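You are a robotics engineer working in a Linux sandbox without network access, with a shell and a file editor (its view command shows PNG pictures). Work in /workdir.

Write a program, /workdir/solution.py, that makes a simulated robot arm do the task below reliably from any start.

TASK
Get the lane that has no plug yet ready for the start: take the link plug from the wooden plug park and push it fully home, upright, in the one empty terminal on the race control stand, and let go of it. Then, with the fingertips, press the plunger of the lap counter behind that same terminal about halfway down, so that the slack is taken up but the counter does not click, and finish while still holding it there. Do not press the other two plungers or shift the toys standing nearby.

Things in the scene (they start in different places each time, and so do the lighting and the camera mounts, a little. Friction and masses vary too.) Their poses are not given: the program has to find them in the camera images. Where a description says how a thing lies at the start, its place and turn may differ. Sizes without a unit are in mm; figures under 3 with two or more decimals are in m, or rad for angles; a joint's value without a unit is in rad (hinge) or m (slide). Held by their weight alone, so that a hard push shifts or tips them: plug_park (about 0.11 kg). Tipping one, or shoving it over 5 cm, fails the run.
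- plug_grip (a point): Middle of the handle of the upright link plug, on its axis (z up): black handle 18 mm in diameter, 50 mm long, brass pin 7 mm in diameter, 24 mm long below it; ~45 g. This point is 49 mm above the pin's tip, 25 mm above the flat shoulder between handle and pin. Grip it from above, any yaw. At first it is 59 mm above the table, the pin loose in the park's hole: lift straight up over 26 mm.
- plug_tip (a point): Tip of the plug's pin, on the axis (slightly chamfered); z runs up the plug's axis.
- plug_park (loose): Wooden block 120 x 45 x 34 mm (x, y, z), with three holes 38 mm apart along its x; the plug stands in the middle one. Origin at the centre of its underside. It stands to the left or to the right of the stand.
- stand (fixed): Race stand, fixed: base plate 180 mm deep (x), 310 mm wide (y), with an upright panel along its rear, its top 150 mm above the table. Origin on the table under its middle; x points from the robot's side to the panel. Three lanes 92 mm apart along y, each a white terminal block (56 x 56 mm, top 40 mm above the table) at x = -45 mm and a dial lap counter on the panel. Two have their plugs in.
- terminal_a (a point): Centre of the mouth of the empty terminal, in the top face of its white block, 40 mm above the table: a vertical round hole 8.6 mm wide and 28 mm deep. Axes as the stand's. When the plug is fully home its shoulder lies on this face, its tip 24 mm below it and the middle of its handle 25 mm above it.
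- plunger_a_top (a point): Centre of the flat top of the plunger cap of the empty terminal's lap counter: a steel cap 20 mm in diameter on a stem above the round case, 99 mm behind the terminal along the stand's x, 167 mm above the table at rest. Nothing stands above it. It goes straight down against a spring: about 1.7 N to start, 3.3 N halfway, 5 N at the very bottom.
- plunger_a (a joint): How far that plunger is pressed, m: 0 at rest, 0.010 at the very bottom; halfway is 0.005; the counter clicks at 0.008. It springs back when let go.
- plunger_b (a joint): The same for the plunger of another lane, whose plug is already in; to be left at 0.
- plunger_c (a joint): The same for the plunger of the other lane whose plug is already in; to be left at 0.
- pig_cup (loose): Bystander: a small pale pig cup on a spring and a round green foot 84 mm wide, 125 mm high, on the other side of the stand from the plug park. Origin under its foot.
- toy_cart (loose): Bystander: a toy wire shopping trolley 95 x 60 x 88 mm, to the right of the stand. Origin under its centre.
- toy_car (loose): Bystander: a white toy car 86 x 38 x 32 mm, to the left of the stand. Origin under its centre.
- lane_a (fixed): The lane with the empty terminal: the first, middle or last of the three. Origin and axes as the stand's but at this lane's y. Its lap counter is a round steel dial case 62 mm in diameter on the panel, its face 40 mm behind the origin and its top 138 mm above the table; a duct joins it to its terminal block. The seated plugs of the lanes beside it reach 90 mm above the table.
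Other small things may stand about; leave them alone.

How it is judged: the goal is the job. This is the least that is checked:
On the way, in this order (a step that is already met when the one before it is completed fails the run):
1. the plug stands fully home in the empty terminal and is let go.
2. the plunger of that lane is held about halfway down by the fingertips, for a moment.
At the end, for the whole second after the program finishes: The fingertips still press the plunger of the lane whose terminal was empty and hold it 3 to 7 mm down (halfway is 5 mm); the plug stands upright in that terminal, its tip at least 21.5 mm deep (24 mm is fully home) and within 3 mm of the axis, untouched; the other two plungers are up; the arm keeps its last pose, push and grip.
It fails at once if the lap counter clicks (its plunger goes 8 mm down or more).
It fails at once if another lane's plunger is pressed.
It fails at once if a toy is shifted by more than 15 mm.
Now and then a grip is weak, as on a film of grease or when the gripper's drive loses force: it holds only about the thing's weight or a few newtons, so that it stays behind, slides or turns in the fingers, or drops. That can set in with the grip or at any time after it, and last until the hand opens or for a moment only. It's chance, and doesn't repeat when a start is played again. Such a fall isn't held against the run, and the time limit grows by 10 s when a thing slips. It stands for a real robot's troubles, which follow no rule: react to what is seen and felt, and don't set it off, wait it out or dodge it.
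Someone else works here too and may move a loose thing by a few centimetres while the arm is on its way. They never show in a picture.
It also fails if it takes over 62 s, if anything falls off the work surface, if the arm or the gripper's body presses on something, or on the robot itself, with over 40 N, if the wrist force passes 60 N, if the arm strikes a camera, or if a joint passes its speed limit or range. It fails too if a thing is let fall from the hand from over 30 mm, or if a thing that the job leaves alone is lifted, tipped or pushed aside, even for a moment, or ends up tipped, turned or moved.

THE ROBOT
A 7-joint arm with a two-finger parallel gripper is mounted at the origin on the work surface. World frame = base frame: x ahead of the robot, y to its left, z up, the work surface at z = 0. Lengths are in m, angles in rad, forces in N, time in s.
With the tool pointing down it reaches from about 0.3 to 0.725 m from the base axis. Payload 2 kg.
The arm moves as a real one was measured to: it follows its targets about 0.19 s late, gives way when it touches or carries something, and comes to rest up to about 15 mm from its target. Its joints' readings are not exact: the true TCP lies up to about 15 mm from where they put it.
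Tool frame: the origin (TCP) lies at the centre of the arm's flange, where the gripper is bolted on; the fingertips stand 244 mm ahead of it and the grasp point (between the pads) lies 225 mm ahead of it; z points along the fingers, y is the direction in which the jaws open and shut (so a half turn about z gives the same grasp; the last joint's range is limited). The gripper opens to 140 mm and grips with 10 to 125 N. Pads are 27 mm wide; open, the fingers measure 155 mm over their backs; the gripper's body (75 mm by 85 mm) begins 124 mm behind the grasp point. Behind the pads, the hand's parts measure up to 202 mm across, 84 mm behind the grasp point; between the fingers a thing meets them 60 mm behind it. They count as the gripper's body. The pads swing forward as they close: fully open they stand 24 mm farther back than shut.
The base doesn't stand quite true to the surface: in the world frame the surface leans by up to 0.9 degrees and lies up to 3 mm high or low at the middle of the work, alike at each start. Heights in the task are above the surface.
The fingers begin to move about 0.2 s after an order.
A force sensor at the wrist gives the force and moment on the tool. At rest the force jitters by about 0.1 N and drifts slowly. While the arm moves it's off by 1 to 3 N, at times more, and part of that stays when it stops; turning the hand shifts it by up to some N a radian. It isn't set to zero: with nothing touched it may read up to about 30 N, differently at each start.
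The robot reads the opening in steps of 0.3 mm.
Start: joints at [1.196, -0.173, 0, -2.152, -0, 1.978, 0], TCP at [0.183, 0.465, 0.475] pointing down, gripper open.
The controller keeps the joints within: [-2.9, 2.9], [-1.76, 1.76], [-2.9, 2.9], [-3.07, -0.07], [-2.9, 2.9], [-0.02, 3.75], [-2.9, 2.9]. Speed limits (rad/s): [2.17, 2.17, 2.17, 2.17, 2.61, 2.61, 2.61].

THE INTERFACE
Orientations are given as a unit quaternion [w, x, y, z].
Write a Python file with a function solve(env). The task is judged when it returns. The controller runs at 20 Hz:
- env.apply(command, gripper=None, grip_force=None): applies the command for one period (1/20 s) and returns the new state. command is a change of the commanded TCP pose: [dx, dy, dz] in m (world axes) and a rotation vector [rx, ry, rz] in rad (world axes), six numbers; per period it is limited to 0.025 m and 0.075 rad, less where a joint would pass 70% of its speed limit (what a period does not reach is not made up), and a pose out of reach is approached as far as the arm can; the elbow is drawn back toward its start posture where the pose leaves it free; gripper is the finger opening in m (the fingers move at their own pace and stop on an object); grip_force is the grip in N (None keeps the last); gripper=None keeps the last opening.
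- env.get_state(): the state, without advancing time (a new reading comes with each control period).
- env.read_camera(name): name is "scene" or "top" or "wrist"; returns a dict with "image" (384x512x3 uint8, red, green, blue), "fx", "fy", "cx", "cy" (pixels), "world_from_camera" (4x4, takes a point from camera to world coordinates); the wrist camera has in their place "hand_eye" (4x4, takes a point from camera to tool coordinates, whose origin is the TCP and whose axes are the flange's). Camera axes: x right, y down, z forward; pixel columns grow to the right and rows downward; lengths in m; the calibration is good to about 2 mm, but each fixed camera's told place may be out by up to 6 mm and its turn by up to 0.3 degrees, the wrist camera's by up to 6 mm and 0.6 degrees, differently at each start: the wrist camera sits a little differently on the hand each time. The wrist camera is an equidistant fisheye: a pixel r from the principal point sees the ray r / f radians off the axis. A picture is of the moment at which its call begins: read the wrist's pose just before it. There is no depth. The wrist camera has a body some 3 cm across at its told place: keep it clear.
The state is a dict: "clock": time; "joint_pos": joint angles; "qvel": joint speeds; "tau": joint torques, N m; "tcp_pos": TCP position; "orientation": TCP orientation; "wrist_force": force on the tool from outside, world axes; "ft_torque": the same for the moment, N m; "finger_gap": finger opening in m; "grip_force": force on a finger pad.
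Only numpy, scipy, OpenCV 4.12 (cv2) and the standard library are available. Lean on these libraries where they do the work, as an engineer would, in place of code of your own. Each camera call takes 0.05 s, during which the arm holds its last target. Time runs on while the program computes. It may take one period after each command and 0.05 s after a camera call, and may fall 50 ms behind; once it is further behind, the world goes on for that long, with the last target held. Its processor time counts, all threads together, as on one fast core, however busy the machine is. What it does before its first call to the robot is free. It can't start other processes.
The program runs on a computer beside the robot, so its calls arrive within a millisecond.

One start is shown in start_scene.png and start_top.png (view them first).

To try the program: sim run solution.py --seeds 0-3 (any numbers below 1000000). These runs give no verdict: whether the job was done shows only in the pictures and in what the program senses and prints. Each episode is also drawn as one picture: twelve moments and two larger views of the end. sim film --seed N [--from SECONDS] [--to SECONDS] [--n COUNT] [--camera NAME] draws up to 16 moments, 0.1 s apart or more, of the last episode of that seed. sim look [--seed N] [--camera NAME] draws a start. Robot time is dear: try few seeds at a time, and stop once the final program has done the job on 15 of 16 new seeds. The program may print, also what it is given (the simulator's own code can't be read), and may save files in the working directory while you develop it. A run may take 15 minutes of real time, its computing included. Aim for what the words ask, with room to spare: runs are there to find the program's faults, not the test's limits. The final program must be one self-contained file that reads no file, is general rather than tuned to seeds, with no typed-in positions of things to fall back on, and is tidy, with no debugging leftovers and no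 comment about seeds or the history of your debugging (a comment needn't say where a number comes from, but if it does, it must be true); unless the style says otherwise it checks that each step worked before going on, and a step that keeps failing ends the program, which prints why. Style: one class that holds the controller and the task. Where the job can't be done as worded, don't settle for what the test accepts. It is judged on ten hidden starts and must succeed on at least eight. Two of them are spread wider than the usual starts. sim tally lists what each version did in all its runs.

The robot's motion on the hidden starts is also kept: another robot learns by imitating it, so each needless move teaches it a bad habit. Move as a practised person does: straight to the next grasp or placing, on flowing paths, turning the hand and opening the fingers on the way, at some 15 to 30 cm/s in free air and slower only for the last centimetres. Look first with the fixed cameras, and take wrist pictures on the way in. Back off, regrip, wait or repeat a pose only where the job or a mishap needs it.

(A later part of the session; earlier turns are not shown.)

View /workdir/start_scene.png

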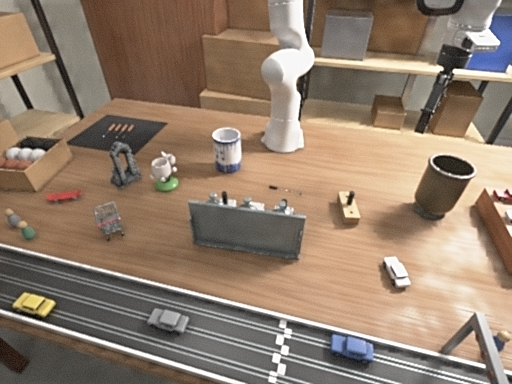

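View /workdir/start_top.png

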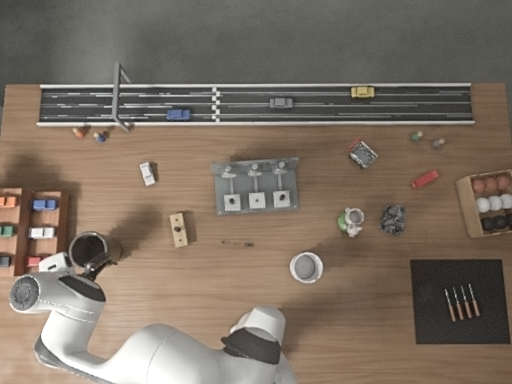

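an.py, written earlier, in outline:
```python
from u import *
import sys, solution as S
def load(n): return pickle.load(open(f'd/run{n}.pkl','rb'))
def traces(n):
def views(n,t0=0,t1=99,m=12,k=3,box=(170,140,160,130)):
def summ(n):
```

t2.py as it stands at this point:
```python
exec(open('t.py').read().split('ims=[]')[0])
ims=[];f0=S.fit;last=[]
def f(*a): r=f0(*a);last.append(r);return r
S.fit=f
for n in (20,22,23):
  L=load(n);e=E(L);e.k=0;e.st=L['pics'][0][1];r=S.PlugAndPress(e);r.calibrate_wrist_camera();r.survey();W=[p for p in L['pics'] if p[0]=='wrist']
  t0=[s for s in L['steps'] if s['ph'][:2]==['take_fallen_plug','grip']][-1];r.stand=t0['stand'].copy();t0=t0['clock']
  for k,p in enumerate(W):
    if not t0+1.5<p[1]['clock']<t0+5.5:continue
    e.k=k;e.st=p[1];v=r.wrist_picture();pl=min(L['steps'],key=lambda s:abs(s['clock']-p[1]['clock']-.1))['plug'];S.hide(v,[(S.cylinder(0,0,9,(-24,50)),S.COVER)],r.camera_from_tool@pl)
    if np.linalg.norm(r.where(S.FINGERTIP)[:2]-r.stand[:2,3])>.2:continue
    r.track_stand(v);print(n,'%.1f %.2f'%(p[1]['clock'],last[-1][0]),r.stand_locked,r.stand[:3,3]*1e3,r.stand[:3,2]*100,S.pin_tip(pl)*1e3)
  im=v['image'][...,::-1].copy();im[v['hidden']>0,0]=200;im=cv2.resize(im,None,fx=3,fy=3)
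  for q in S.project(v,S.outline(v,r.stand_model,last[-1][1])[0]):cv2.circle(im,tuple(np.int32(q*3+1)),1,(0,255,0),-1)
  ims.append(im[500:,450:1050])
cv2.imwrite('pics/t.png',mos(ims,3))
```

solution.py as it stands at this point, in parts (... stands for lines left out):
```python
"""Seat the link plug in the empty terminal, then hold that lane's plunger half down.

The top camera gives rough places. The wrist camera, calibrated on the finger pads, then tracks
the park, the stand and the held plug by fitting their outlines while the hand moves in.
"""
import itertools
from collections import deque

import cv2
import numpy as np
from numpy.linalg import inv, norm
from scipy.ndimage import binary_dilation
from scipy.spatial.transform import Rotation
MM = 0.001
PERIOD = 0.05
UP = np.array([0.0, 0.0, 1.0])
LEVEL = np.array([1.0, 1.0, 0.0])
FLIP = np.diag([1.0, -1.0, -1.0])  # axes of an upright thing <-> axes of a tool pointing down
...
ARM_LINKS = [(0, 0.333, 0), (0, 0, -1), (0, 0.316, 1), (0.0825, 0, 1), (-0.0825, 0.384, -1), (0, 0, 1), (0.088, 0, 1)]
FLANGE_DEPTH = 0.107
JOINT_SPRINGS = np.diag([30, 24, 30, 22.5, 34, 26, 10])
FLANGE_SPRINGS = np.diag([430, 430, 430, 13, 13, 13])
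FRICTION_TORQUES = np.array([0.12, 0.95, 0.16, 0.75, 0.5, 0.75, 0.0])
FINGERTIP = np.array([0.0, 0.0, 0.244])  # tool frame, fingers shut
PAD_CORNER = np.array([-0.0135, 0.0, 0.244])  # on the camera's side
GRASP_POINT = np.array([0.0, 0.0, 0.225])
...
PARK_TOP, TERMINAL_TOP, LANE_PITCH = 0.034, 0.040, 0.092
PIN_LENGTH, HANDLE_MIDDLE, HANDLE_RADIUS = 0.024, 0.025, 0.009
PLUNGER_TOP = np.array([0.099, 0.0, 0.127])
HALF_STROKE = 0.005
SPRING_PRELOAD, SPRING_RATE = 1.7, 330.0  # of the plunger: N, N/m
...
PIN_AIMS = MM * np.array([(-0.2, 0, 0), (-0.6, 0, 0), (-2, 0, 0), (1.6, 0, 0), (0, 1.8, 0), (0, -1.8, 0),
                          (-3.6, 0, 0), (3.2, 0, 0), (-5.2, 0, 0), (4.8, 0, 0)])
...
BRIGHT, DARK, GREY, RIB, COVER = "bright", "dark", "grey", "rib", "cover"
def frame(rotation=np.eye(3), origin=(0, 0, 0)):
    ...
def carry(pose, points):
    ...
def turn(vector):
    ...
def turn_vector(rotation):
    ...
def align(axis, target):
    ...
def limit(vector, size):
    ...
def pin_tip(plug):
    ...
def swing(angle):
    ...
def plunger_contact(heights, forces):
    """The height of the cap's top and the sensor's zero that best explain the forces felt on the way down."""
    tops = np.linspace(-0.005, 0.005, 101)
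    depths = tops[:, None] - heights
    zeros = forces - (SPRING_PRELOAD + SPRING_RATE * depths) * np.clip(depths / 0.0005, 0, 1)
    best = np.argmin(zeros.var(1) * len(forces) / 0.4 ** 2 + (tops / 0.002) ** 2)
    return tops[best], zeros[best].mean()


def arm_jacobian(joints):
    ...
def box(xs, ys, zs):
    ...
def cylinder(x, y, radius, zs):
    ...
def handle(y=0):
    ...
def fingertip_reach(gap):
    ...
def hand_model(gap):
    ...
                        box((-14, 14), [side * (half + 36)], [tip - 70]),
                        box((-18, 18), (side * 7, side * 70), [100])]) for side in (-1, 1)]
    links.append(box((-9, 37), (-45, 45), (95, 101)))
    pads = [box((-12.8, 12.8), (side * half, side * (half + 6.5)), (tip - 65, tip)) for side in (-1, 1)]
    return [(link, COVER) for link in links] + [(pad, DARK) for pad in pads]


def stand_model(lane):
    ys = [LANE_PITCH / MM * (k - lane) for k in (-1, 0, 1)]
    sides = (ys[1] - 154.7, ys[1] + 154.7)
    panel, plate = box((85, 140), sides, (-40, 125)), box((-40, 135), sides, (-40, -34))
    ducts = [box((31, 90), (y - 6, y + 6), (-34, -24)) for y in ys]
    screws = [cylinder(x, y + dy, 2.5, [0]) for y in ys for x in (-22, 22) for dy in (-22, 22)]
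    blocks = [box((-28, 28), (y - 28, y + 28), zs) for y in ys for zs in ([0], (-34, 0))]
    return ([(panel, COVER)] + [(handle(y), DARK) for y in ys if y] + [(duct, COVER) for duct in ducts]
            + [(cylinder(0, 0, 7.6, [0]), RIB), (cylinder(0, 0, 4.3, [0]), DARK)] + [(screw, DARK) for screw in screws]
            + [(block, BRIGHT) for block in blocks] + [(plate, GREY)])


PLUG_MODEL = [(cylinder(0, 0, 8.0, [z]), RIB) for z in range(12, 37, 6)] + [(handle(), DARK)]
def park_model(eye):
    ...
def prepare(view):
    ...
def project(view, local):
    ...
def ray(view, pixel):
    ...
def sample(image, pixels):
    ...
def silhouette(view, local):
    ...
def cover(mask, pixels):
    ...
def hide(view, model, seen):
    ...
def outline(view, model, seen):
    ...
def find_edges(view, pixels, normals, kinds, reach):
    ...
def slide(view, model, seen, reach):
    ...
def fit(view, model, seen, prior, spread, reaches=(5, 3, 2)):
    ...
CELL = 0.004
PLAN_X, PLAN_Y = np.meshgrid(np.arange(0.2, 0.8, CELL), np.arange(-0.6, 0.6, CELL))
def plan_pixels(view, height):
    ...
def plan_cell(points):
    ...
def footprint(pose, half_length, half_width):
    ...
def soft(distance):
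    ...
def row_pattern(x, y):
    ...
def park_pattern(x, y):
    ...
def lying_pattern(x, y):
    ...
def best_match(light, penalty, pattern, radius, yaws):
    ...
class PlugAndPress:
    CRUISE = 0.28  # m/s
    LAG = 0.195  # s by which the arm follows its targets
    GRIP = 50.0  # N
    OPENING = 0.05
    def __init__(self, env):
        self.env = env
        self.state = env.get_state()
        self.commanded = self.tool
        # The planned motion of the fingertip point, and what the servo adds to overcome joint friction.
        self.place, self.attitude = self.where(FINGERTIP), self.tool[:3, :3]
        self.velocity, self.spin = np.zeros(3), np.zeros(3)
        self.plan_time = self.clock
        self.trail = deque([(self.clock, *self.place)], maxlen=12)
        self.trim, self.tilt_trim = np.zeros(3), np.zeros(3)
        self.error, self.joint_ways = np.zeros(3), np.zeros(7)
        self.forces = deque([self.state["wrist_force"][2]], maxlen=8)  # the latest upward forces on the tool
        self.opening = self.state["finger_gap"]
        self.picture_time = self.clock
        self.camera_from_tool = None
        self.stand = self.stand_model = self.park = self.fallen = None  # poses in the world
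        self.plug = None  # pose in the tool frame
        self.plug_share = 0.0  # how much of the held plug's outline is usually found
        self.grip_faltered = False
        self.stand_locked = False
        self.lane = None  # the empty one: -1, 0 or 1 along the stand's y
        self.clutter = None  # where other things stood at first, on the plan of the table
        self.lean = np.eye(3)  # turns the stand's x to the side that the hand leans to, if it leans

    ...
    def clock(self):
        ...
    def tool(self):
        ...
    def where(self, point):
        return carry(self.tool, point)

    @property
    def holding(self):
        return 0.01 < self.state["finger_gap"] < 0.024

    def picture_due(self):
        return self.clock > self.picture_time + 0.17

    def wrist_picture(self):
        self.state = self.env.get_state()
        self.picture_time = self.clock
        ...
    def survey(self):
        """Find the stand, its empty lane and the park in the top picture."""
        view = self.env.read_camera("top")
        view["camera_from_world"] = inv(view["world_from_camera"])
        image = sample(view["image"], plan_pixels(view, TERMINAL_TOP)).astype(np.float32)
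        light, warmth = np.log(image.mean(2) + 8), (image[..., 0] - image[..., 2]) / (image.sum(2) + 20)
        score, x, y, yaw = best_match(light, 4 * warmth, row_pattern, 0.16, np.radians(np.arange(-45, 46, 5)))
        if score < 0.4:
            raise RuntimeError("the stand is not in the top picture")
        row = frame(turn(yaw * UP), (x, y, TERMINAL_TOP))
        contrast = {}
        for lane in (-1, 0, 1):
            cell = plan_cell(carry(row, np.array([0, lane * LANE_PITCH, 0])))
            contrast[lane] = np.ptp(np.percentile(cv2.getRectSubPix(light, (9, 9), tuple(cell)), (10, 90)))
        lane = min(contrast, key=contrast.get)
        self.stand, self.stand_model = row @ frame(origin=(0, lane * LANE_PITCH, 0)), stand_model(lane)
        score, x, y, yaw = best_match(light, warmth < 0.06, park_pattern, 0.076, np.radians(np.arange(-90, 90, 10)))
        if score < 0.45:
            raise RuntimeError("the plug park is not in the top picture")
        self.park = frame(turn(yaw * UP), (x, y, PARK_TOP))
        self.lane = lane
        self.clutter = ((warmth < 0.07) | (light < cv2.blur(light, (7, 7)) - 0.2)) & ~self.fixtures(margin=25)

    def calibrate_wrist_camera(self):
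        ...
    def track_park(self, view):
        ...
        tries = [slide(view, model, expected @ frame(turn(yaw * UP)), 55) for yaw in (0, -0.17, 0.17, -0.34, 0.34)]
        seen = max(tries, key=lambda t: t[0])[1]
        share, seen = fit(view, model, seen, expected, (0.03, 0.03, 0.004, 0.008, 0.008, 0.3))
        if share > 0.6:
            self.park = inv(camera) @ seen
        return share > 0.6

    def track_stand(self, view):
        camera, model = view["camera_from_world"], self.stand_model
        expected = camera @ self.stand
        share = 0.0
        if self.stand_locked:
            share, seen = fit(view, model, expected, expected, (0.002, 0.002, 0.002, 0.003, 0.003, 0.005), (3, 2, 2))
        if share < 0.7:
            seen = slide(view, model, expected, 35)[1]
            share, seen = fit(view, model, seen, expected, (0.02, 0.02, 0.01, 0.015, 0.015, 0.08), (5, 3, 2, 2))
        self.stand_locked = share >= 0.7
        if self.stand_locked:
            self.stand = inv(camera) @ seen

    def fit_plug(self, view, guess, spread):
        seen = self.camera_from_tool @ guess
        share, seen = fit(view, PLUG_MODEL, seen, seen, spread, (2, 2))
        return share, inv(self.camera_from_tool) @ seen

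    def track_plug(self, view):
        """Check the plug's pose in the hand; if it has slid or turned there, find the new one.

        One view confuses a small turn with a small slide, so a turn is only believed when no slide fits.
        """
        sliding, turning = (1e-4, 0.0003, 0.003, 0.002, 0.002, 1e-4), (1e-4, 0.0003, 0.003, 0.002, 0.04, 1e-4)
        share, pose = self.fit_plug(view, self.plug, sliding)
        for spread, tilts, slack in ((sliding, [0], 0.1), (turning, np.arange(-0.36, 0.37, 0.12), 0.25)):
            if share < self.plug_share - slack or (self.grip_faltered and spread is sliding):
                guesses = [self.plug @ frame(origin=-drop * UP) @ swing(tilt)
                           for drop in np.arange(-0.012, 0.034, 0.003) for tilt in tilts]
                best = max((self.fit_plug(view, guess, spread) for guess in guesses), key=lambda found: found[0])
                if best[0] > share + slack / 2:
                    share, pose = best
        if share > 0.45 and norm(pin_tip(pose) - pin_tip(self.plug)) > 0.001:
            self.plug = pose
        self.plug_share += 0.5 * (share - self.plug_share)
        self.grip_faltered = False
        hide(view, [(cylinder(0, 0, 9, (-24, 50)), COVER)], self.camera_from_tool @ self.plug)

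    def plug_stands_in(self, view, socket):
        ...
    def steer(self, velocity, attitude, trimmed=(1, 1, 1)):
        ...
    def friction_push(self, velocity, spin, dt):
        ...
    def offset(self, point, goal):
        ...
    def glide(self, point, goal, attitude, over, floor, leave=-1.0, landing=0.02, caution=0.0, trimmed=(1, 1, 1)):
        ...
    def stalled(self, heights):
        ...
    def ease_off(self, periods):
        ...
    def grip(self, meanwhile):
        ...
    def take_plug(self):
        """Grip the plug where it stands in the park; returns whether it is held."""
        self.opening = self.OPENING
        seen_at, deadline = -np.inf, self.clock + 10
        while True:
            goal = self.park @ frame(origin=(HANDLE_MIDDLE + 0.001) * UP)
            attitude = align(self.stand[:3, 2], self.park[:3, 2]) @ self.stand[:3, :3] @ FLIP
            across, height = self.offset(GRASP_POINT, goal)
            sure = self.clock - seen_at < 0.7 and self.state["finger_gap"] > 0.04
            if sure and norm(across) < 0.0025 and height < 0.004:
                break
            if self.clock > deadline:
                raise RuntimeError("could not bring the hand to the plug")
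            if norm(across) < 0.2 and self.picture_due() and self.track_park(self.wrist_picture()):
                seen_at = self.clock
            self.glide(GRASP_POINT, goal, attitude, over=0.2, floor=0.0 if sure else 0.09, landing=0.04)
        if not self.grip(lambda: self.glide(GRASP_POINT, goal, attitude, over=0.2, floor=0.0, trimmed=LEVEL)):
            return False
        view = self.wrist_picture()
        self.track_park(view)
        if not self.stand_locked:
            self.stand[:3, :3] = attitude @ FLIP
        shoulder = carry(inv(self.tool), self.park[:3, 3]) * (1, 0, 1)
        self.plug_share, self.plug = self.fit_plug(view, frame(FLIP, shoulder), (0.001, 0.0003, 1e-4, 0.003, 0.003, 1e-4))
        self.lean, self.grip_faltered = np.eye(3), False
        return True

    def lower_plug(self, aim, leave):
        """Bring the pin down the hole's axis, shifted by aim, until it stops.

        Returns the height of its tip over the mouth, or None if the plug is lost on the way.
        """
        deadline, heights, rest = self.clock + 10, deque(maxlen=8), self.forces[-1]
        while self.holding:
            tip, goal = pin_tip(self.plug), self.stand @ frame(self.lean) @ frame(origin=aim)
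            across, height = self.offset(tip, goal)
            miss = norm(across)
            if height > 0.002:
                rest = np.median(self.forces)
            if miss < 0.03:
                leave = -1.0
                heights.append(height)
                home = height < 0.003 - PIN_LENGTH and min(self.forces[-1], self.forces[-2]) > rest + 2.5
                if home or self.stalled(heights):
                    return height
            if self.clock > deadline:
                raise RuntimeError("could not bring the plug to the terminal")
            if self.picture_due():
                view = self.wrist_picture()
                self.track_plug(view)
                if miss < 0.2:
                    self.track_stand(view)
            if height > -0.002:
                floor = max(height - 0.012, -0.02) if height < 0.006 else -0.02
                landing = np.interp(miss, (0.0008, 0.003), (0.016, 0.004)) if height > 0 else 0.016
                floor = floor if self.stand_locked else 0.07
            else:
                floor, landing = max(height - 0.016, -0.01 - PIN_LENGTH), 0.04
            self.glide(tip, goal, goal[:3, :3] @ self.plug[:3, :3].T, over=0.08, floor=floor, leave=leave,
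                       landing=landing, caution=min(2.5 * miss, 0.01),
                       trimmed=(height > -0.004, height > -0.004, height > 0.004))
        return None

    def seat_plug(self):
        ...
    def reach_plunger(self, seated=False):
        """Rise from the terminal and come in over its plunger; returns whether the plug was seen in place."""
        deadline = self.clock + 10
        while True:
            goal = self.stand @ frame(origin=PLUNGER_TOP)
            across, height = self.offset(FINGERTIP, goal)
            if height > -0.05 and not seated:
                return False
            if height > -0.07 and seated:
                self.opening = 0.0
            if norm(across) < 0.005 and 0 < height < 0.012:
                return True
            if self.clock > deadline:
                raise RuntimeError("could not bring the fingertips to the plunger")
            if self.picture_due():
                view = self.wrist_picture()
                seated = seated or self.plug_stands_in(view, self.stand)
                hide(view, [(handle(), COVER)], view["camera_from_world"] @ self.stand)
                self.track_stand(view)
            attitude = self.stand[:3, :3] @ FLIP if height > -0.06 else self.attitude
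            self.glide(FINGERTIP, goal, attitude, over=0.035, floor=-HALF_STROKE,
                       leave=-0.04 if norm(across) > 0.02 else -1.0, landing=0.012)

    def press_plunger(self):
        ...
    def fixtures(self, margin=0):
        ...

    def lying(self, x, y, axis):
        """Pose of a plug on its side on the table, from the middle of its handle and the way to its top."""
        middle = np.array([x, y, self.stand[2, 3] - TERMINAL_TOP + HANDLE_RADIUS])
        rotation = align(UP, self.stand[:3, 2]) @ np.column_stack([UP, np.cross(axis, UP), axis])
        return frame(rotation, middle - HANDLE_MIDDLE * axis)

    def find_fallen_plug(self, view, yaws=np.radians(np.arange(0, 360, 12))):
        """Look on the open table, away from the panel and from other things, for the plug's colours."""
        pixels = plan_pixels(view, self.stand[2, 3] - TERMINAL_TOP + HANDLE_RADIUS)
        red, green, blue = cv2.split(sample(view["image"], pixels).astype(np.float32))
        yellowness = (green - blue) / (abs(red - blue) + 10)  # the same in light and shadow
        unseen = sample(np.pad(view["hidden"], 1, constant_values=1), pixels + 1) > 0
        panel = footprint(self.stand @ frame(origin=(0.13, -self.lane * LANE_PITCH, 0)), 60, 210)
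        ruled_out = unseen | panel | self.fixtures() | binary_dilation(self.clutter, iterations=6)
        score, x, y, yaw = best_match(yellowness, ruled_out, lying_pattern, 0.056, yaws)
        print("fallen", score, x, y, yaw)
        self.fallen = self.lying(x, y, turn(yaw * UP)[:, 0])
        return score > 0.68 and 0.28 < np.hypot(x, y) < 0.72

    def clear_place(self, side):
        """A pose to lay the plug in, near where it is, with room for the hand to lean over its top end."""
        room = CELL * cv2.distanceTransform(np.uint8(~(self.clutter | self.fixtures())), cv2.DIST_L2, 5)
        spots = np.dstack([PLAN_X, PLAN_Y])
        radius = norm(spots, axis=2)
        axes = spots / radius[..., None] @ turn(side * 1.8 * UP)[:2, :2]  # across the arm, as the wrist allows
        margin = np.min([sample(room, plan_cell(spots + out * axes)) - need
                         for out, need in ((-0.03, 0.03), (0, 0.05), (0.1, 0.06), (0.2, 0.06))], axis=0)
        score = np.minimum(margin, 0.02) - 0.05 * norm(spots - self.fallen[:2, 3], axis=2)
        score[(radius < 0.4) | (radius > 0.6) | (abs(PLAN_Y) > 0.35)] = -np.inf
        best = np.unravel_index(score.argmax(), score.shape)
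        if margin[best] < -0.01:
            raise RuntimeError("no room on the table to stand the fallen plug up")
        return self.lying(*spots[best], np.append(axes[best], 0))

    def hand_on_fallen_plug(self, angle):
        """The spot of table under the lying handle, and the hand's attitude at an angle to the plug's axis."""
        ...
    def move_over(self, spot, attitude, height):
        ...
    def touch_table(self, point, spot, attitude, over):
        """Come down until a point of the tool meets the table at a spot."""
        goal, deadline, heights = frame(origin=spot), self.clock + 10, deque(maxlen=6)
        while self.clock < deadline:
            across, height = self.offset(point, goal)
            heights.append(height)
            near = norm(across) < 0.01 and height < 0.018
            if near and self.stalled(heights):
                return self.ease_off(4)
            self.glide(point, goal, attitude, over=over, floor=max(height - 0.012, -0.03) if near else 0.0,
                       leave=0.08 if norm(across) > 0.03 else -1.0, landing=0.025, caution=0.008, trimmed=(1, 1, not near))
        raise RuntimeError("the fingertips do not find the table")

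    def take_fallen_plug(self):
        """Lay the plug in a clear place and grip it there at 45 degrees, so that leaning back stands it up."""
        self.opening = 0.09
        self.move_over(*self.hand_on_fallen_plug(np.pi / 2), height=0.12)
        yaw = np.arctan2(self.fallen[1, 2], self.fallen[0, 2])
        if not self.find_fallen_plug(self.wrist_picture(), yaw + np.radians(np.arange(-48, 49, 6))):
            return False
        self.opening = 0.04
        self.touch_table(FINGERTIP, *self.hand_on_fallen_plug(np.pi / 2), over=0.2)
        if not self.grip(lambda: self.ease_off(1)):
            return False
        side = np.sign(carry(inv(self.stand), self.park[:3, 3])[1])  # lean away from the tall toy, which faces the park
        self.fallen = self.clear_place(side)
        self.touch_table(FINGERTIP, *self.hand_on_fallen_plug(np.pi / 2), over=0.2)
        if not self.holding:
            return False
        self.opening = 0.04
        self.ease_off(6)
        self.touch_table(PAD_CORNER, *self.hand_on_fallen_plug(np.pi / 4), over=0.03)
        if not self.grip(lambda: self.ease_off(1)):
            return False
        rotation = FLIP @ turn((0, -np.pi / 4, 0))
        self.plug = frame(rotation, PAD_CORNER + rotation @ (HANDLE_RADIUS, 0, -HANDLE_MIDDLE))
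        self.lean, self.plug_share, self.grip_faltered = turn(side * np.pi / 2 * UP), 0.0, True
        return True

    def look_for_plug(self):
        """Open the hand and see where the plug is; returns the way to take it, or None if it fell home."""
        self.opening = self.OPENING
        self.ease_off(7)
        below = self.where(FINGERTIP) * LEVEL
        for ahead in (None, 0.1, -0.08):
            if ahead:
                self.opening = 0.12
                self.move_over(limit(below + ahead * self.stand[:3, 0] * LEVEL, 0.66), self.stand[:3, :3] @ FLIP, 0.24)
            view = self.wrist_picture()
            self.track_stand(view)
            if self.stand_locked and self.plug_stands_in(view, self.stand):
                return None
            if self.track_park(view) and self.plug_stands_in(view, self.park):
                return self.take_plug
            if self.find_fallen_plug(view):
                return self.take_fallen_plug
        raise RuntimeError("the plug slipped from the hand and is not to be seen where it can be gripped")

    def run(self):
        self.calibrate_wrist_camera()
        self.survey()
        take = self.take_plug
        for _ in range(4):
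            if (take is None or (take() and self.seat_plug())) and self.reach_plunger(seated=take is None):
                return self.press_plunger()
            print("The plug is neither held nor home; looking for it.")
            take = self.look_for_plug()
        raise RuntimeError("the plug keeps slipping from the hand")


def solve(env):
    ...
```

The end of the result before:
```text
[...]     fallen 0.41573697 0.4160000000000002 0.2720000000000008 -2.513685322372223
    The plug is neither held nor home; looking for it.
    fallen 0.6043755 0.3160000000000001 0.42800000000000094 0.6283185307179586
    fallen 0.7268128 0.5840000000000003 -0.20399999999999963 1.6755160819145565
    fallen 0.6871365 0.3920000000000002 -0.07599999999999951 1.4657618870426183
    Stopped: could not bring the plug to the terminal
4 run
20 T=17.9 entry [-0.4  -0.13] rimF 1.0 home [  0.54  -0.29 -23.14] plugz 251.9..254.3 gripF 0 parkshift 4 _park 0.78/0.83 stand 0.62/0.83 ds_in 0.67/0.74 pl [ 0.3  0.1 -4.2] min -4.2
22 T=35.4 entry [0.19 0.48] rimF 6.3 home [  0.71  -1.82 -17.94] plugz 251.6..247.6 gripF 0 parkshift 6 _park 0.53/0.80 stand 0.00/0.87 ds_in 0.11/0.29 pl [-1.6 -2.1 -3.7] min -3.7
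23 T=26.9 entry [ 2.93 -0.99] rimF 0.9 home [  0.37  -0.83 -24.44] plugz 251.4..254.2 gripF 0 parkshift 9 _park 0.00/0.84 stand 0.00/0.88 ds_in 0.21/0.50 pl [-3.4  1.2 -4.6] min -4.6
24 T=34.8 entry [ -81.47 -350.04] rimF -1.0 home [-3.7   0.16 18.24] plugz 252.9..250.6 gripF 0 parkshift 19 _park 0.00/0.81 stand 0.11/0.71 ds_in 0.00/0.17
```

```bash
cd /workdir; python3 -c "
from an import *
cv2.imwrite('pics/v.png',np.vstack([views(24,4.5,24,8,k=1,box=(0,0,512,384)),views(24,26,34,4,k=1,box=(0,0,512,384))]))
cv2.imwrite('pics/t.png',traces(22));cv2.imwrite('pics/v2.png',views(22,22,32,12))"
```

View /workdir/pics/v.png

View /workdir/pics/t.png

View /workdir/pics/v2.png

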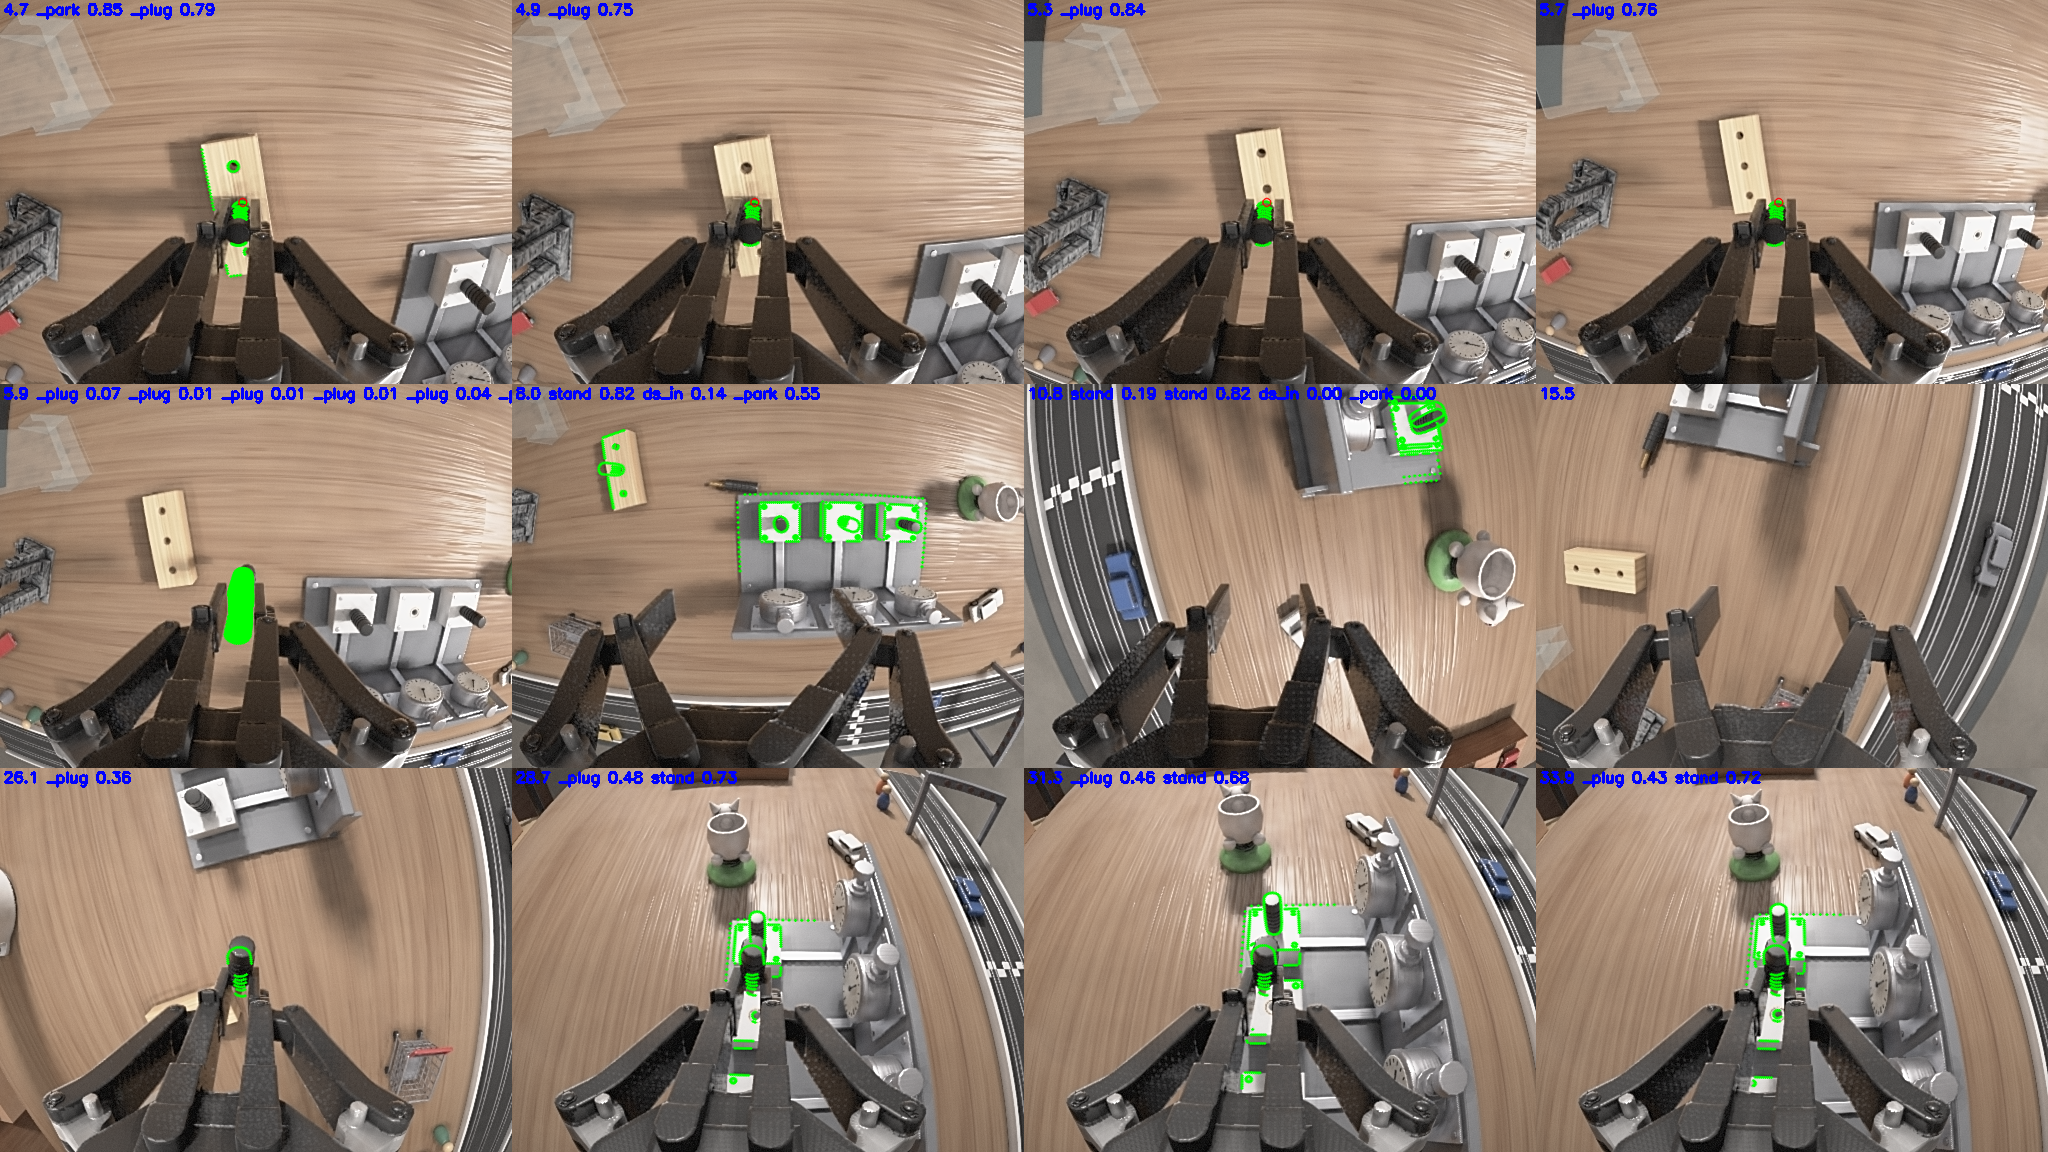

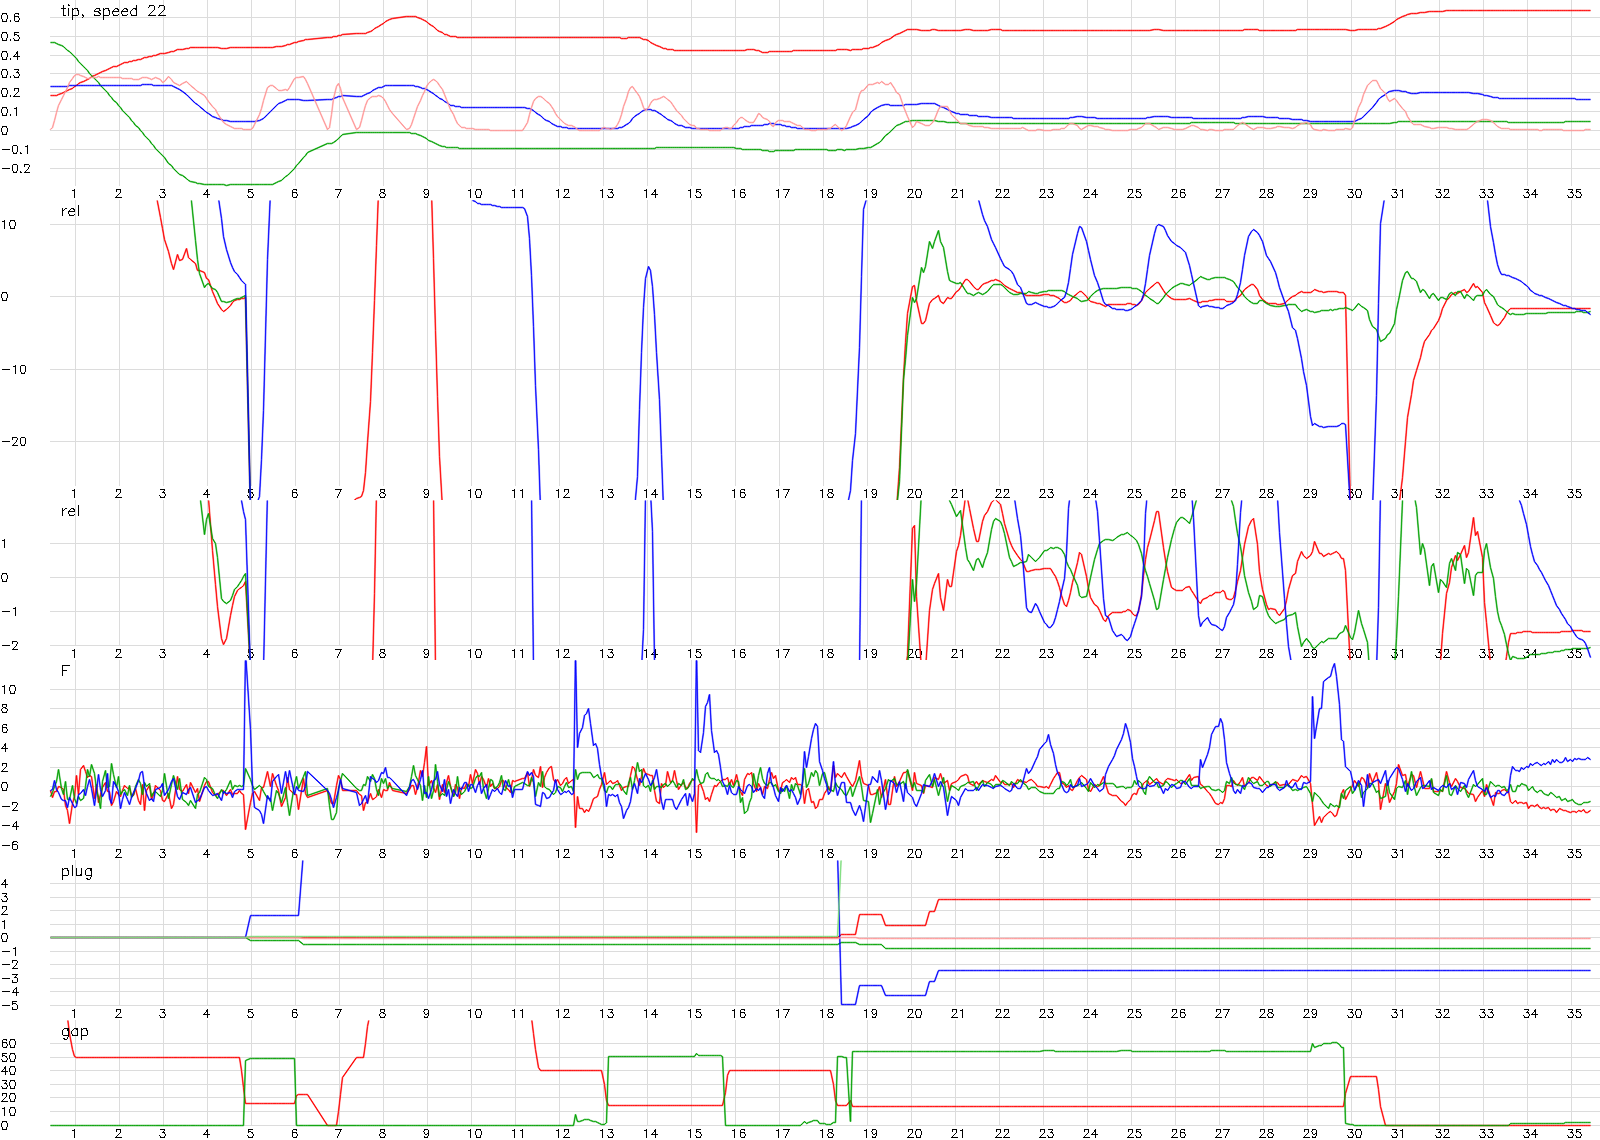

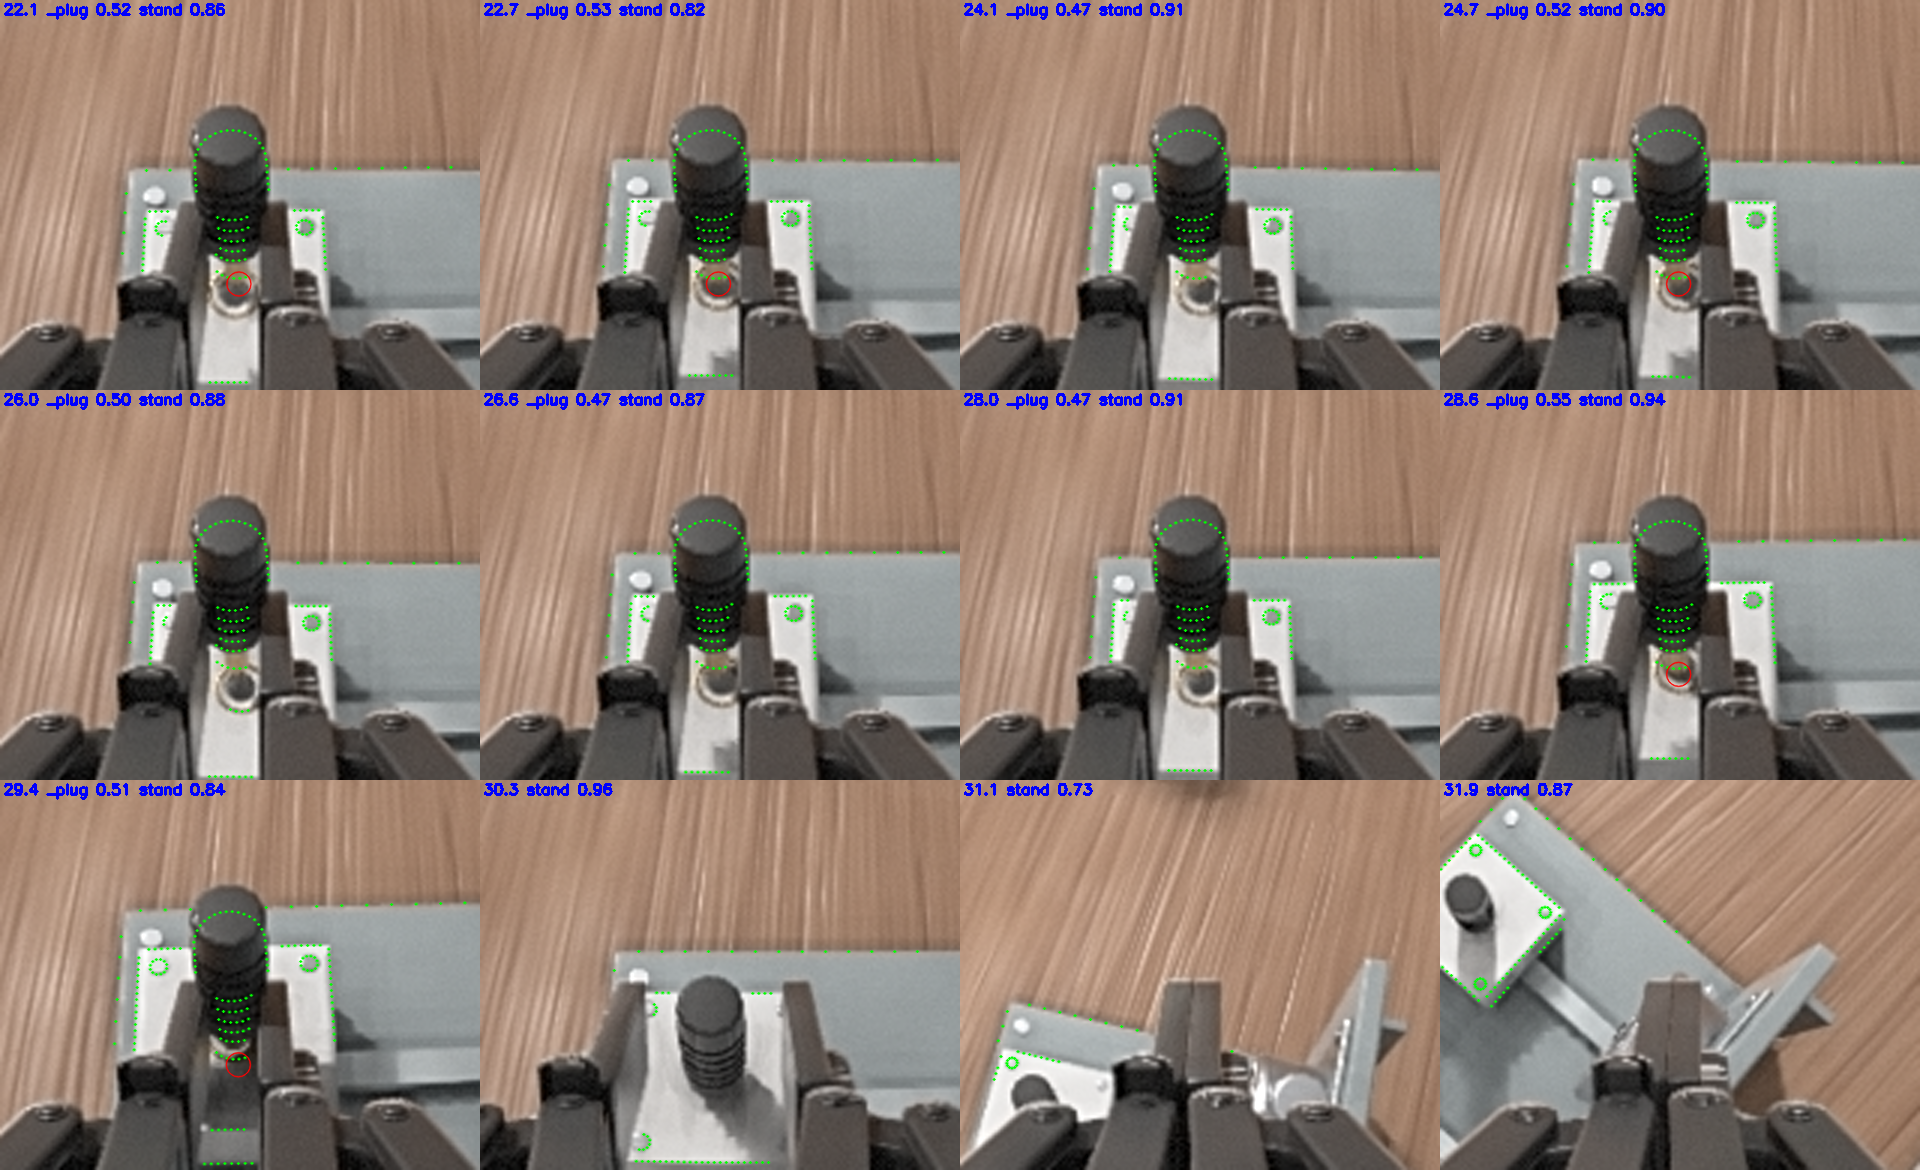

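```bash
cd /workdir; python3 - <<'E'
s=open('solution.py').read()
def rep(a,b):
    global s
    assert s.count(a)==1,(a,s.count(a)); s=s.replace(a,b)
a=s.index("    def find_fallen_plug");b=s.index("    def clear_place")
s=s[:a]+'''    def find_fallen_plug(self, view, yaws=np.radians(np.arange(0, 360, 12))):
        """Look on the open table, away from the panel and from other things, for a black handle with a brass pin."""
        red, green, blue = cv2.split(view["image"].astype(np.float32))
        yellowness = np.clip((green - blue) / (abs(red - blue) + 10), 0.15, 0.7)  # the same in light and shadow
        pixels = plan_pixels(view, self.stand[2, 3] - TERMINAL_TOP + HANDLE_RADIUS)
        unseen = sample(np.pad(view["hidden"], 1, constant_values=1), pixels + 1) > 0
        panel = footprint(self.stand @ frame(origin=(0.13, -self.lane * LANE_PITCH, 0)), 60, 210)
        ruled_out = unseen | panel | self.fixtures() | binary_dilation(self.clutter, iterations=6)
        strips = box([0], (-13, 0, 13), (-19, -15, -11, -7, 10, 20, 30, 40)).reshape(3, 8, 3)  # along the plug and beside it
        for _ in range(3):
            score, x, y, yaw = best_match(sample(yellowness, pixels), ruled_out, lying_pattern, 0.056, yaws)
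            if score < 0.5:
                break
            pose = self.lying(x, y, turn(yaw * UP)[:, 0])
            at = project(view, carry(view["camera_from_world"] @ pose, strips))
            pin, light = sample(yellowness, at)[:, :4].mean(1), sample(view[BRIGHT], at)[:, 4:].mean(1)
            print("fallen %.2f"%score, round(x,3), round(y,3), round(yaw,2), pin.round(2), light.round())
            brass = pin[1] > max(pin[0], pin[2]) + 0.03 and min(pin) > 0.25
            if brass and light[1] < 0.9 * max(light[0], light[2]) and 0.28 < np.hypot(x, y) < 0.72:
                self.fallen = pose
                return True
            ruled_out |= np.hypot(PLAN_X - x, PLAN_Y - y) < 0.04
        return False

'''+s[b:]
rep("np.arange(-0.012, 0.034, 0.003)","np.arange(-0.021, 0.034, 0.003)")
rep("if share < self.plug_share - slack or (self.grip_faltered and spread is sliding):","if share < self.plug_share - slack or (spread is sliding and (self.grip_faltered or share < 0.6)):")
rep("landing=0.025, caution=0.008","landing=0.025, caution=0.016")
rep("near = norm(across) < 0.01 and height < 0.018","near = norm(across) < 0.01 and height < 0.02")
rep("tops = np.linspace(-0.005, 0.005, 101)","tops = np.linspace(-0.007, 0.007, 141)")
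a=s.index("    def track_stand");b=s.index("    def fit_plug")
s=s[:a]+'''    def track_stand(self, view):
        """Follow the stand on from the last picture, or search for it afresh if that fits badly."""
        camera, model = view["camera_from_world"], stand_model(self.lane)
        expected = camera @ self.stand
        share, seen = 0.0, expected
        if self.stand_in_sight:
            share, seen = fit(view, model, expected, expected, (0.002, 0.002, 0.002, 0.003, 0.003, 0.005), (3, 2, 2))
        if share < 0.72:
            found = slide(view, model, expected, 35)[1]
            found = fit(view, model, found, expected, (0.02, 0.02, 0.01, 0.015, 0.015, 0.08), (5, 3, 2, 2))
            share, seen = max((share, seen), found, key=lambda result: result[0])
        if share > 0.66:
            self.stand, self.stand_seen_at = inv(camera) @ seen, self.clock
        return share > 0.66

'''+s[b:]
rep("        self.stand_locked = False\n","        self.stand_seen_at = -np.inf\n")
rep("    def picture_due","    @property\n    def stand_in_sight(self):\n        return self.clock < self.stand_seen_at + 0.7\n\n    def picture_due")
rep("        if not self.stand_locked:\n            self.stand[:3, :3] = attitude @ FLIP\n","        self.stand[:3, :3] = attitude @ FLIP  # the park has shown which way is up\n")
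rep("floor if self.stand_locked else 0.07","floor if self.stand_in_sight or height < 0 else 0.07")
rep('''            self.track_stand(view)
            if self.stand_locked and self.plug''','''            if self.track_stand(view) and self.plug''')
rep("self.stand = self.stand_model = self.park","self.stand = self.park")
rep("self.stand, self.stand_model = row @ frame(origin=(0, lane * LANE_PITCH, 0)), stand_model(lane)","self.stand = row @ frame(origin=(0, lane * LANE_PITCH, 0))")
rep("        self.lane = lane\n","")
rep("        lane = min(contrast, key=contrast.get)\n        self.stand = row @ frame(origin=(0, lane * LANE","        self.lane = min(contrast, key=contrast.get)\n        self.stand = row @ frame(origin=(0, self.lane * LANE")
rep("def stand_model(lane):","@functools.cache\ndef stand_model(lane):");rep("import itertools","import functools\nimport itertools")
rep("if norm(across) < 0.005 and 0 < height < 0.012:","if norm(across) < 0.005 and 0 < height < 0.013 and self.stand_in_sight:")
rep("over=0.035, floor=-HALF_STROKE,\n","over=0.035, floor=-HALF_STROKE if self.stand_in_sight else 0.035,\n")
rep('''        self.touch_table(PAD_CORNER, *self.hand_on_fallen_plug(np.pi / 4), over=0.03)
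''','''        spot, attitude = self.hand_on_fallen_plug(np.pi / 4)
        self.touch_table(PAD_CORNER, spot + 0.006 * self.fallen[:3, 2], attitude, over=0.03)
''')
open('solution.py','w').write(s)
E
cat > t2.py <<'E'
exec(open('t.py').read().split('ims=[]')[0])
for n in (21,22,23,24):
  L=load(n);e=E(L);e.k=0;e.st=L['pics'][0][1];r=S.PlugAndPress(e);r.calibrate_wrist_camera();r.survey();W=[p for p in L['pics'] if p[0]=='wrist']
  for k,p in enumerate(W):
    s=min(L['steps'],key=lambda s:abs(s['clock']-p[1]['clock']))
    if s['ph'][0]=='look_for_plug' or s['ph'][:2]==['take_fallen_plug','move_over']:
      r.stand=s['stand'];r.park=s['park'];e.k=k;e.st=p[1];v=r.wrist_picture();r.track_stand(v);print(n,round(s['clock'],1),s['ph'][0],'=>',r.find_fallen_plug(v))
E
python3 t2.py
```

```text
21 5.6 look_for_plug => False
fallen 0.60 0.664 -0.18 1.47 [0.33 0.34 0.34] [ 89. 101. 113.]
21 7.0 look_for_plug => False
21 8.3 look_for_plug => False
21 8.3 look_for_plug => False
21 8.3 look_for_plug => False
fallen 0.67 0.496 -0.092 1.47 [0.34 0.42 0.33] [108.  74.  69.]
22 7.1 look_for_plug => True
fallen 0.69 0.492 -0.096 1.47 [0.33 0.47 0.32] [133.  80.  53.]
22 8.2 look_for_plug => True
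fallen 0.74 0.492 -0.096 1.47 [0.33 0.46 0.32] [124.  78.  50.]
22 11.0 take_fallen_plug => True
fallen 0.82 0.456 0.076 4.61 [0.37 0.43 0.37] [122.  86. 145.]
23 5.6 look_for_plug => True
fallen 0.81 0.42 0.088 4.61 [0.36 0.6  0.36] [158.  79. 134.]
23 8.2 take_fallen_plug => True
fallen 0.71 0.704 0.352 4.61 [0.37 0.37 0.38] [161. 171. 124.]
fallen 0.64 0.396 -0.072 1.47 [0.37 0.46 0.38] [126.  88. 139.]
24 6.7 look_for_plug => True
fallen 0.74 0.636 0.312 4.61 [0.36 0.35 0.32] [153. 221. 122.]
fallen 0.63 0.396 -0.076 1.47 [0.36 0.44 0.37] [125.  78. 128.]
24 8.0 look_for_plug => True
fallen 0.59 0.316 0.428 0.63 [0.38 0.38 0.37] [211. 206. 183.]
24 10.4 take_fallen_plug => False
fallen 0.61 0.316 0.428 0.63 [0.38 0.38 0.37] [244. 220. 181.]
24 10.8 look_for_plug => False
fallen 0.77 0.584 -0.204 1.68 [0.36 0.35 0.36] [106. 144. 101.]
fallen 0.68 0.396 -0.072 1.47 [0.36 0.4  0.36] [111.  59.  66.]
24 13.1 look_for_plug => True
fallen 0.66 0.388 -0.076 1.47 [0.37 0.46 0.34] [142.  74.  36.]
24 15.5 take_fallen_plug => True
```

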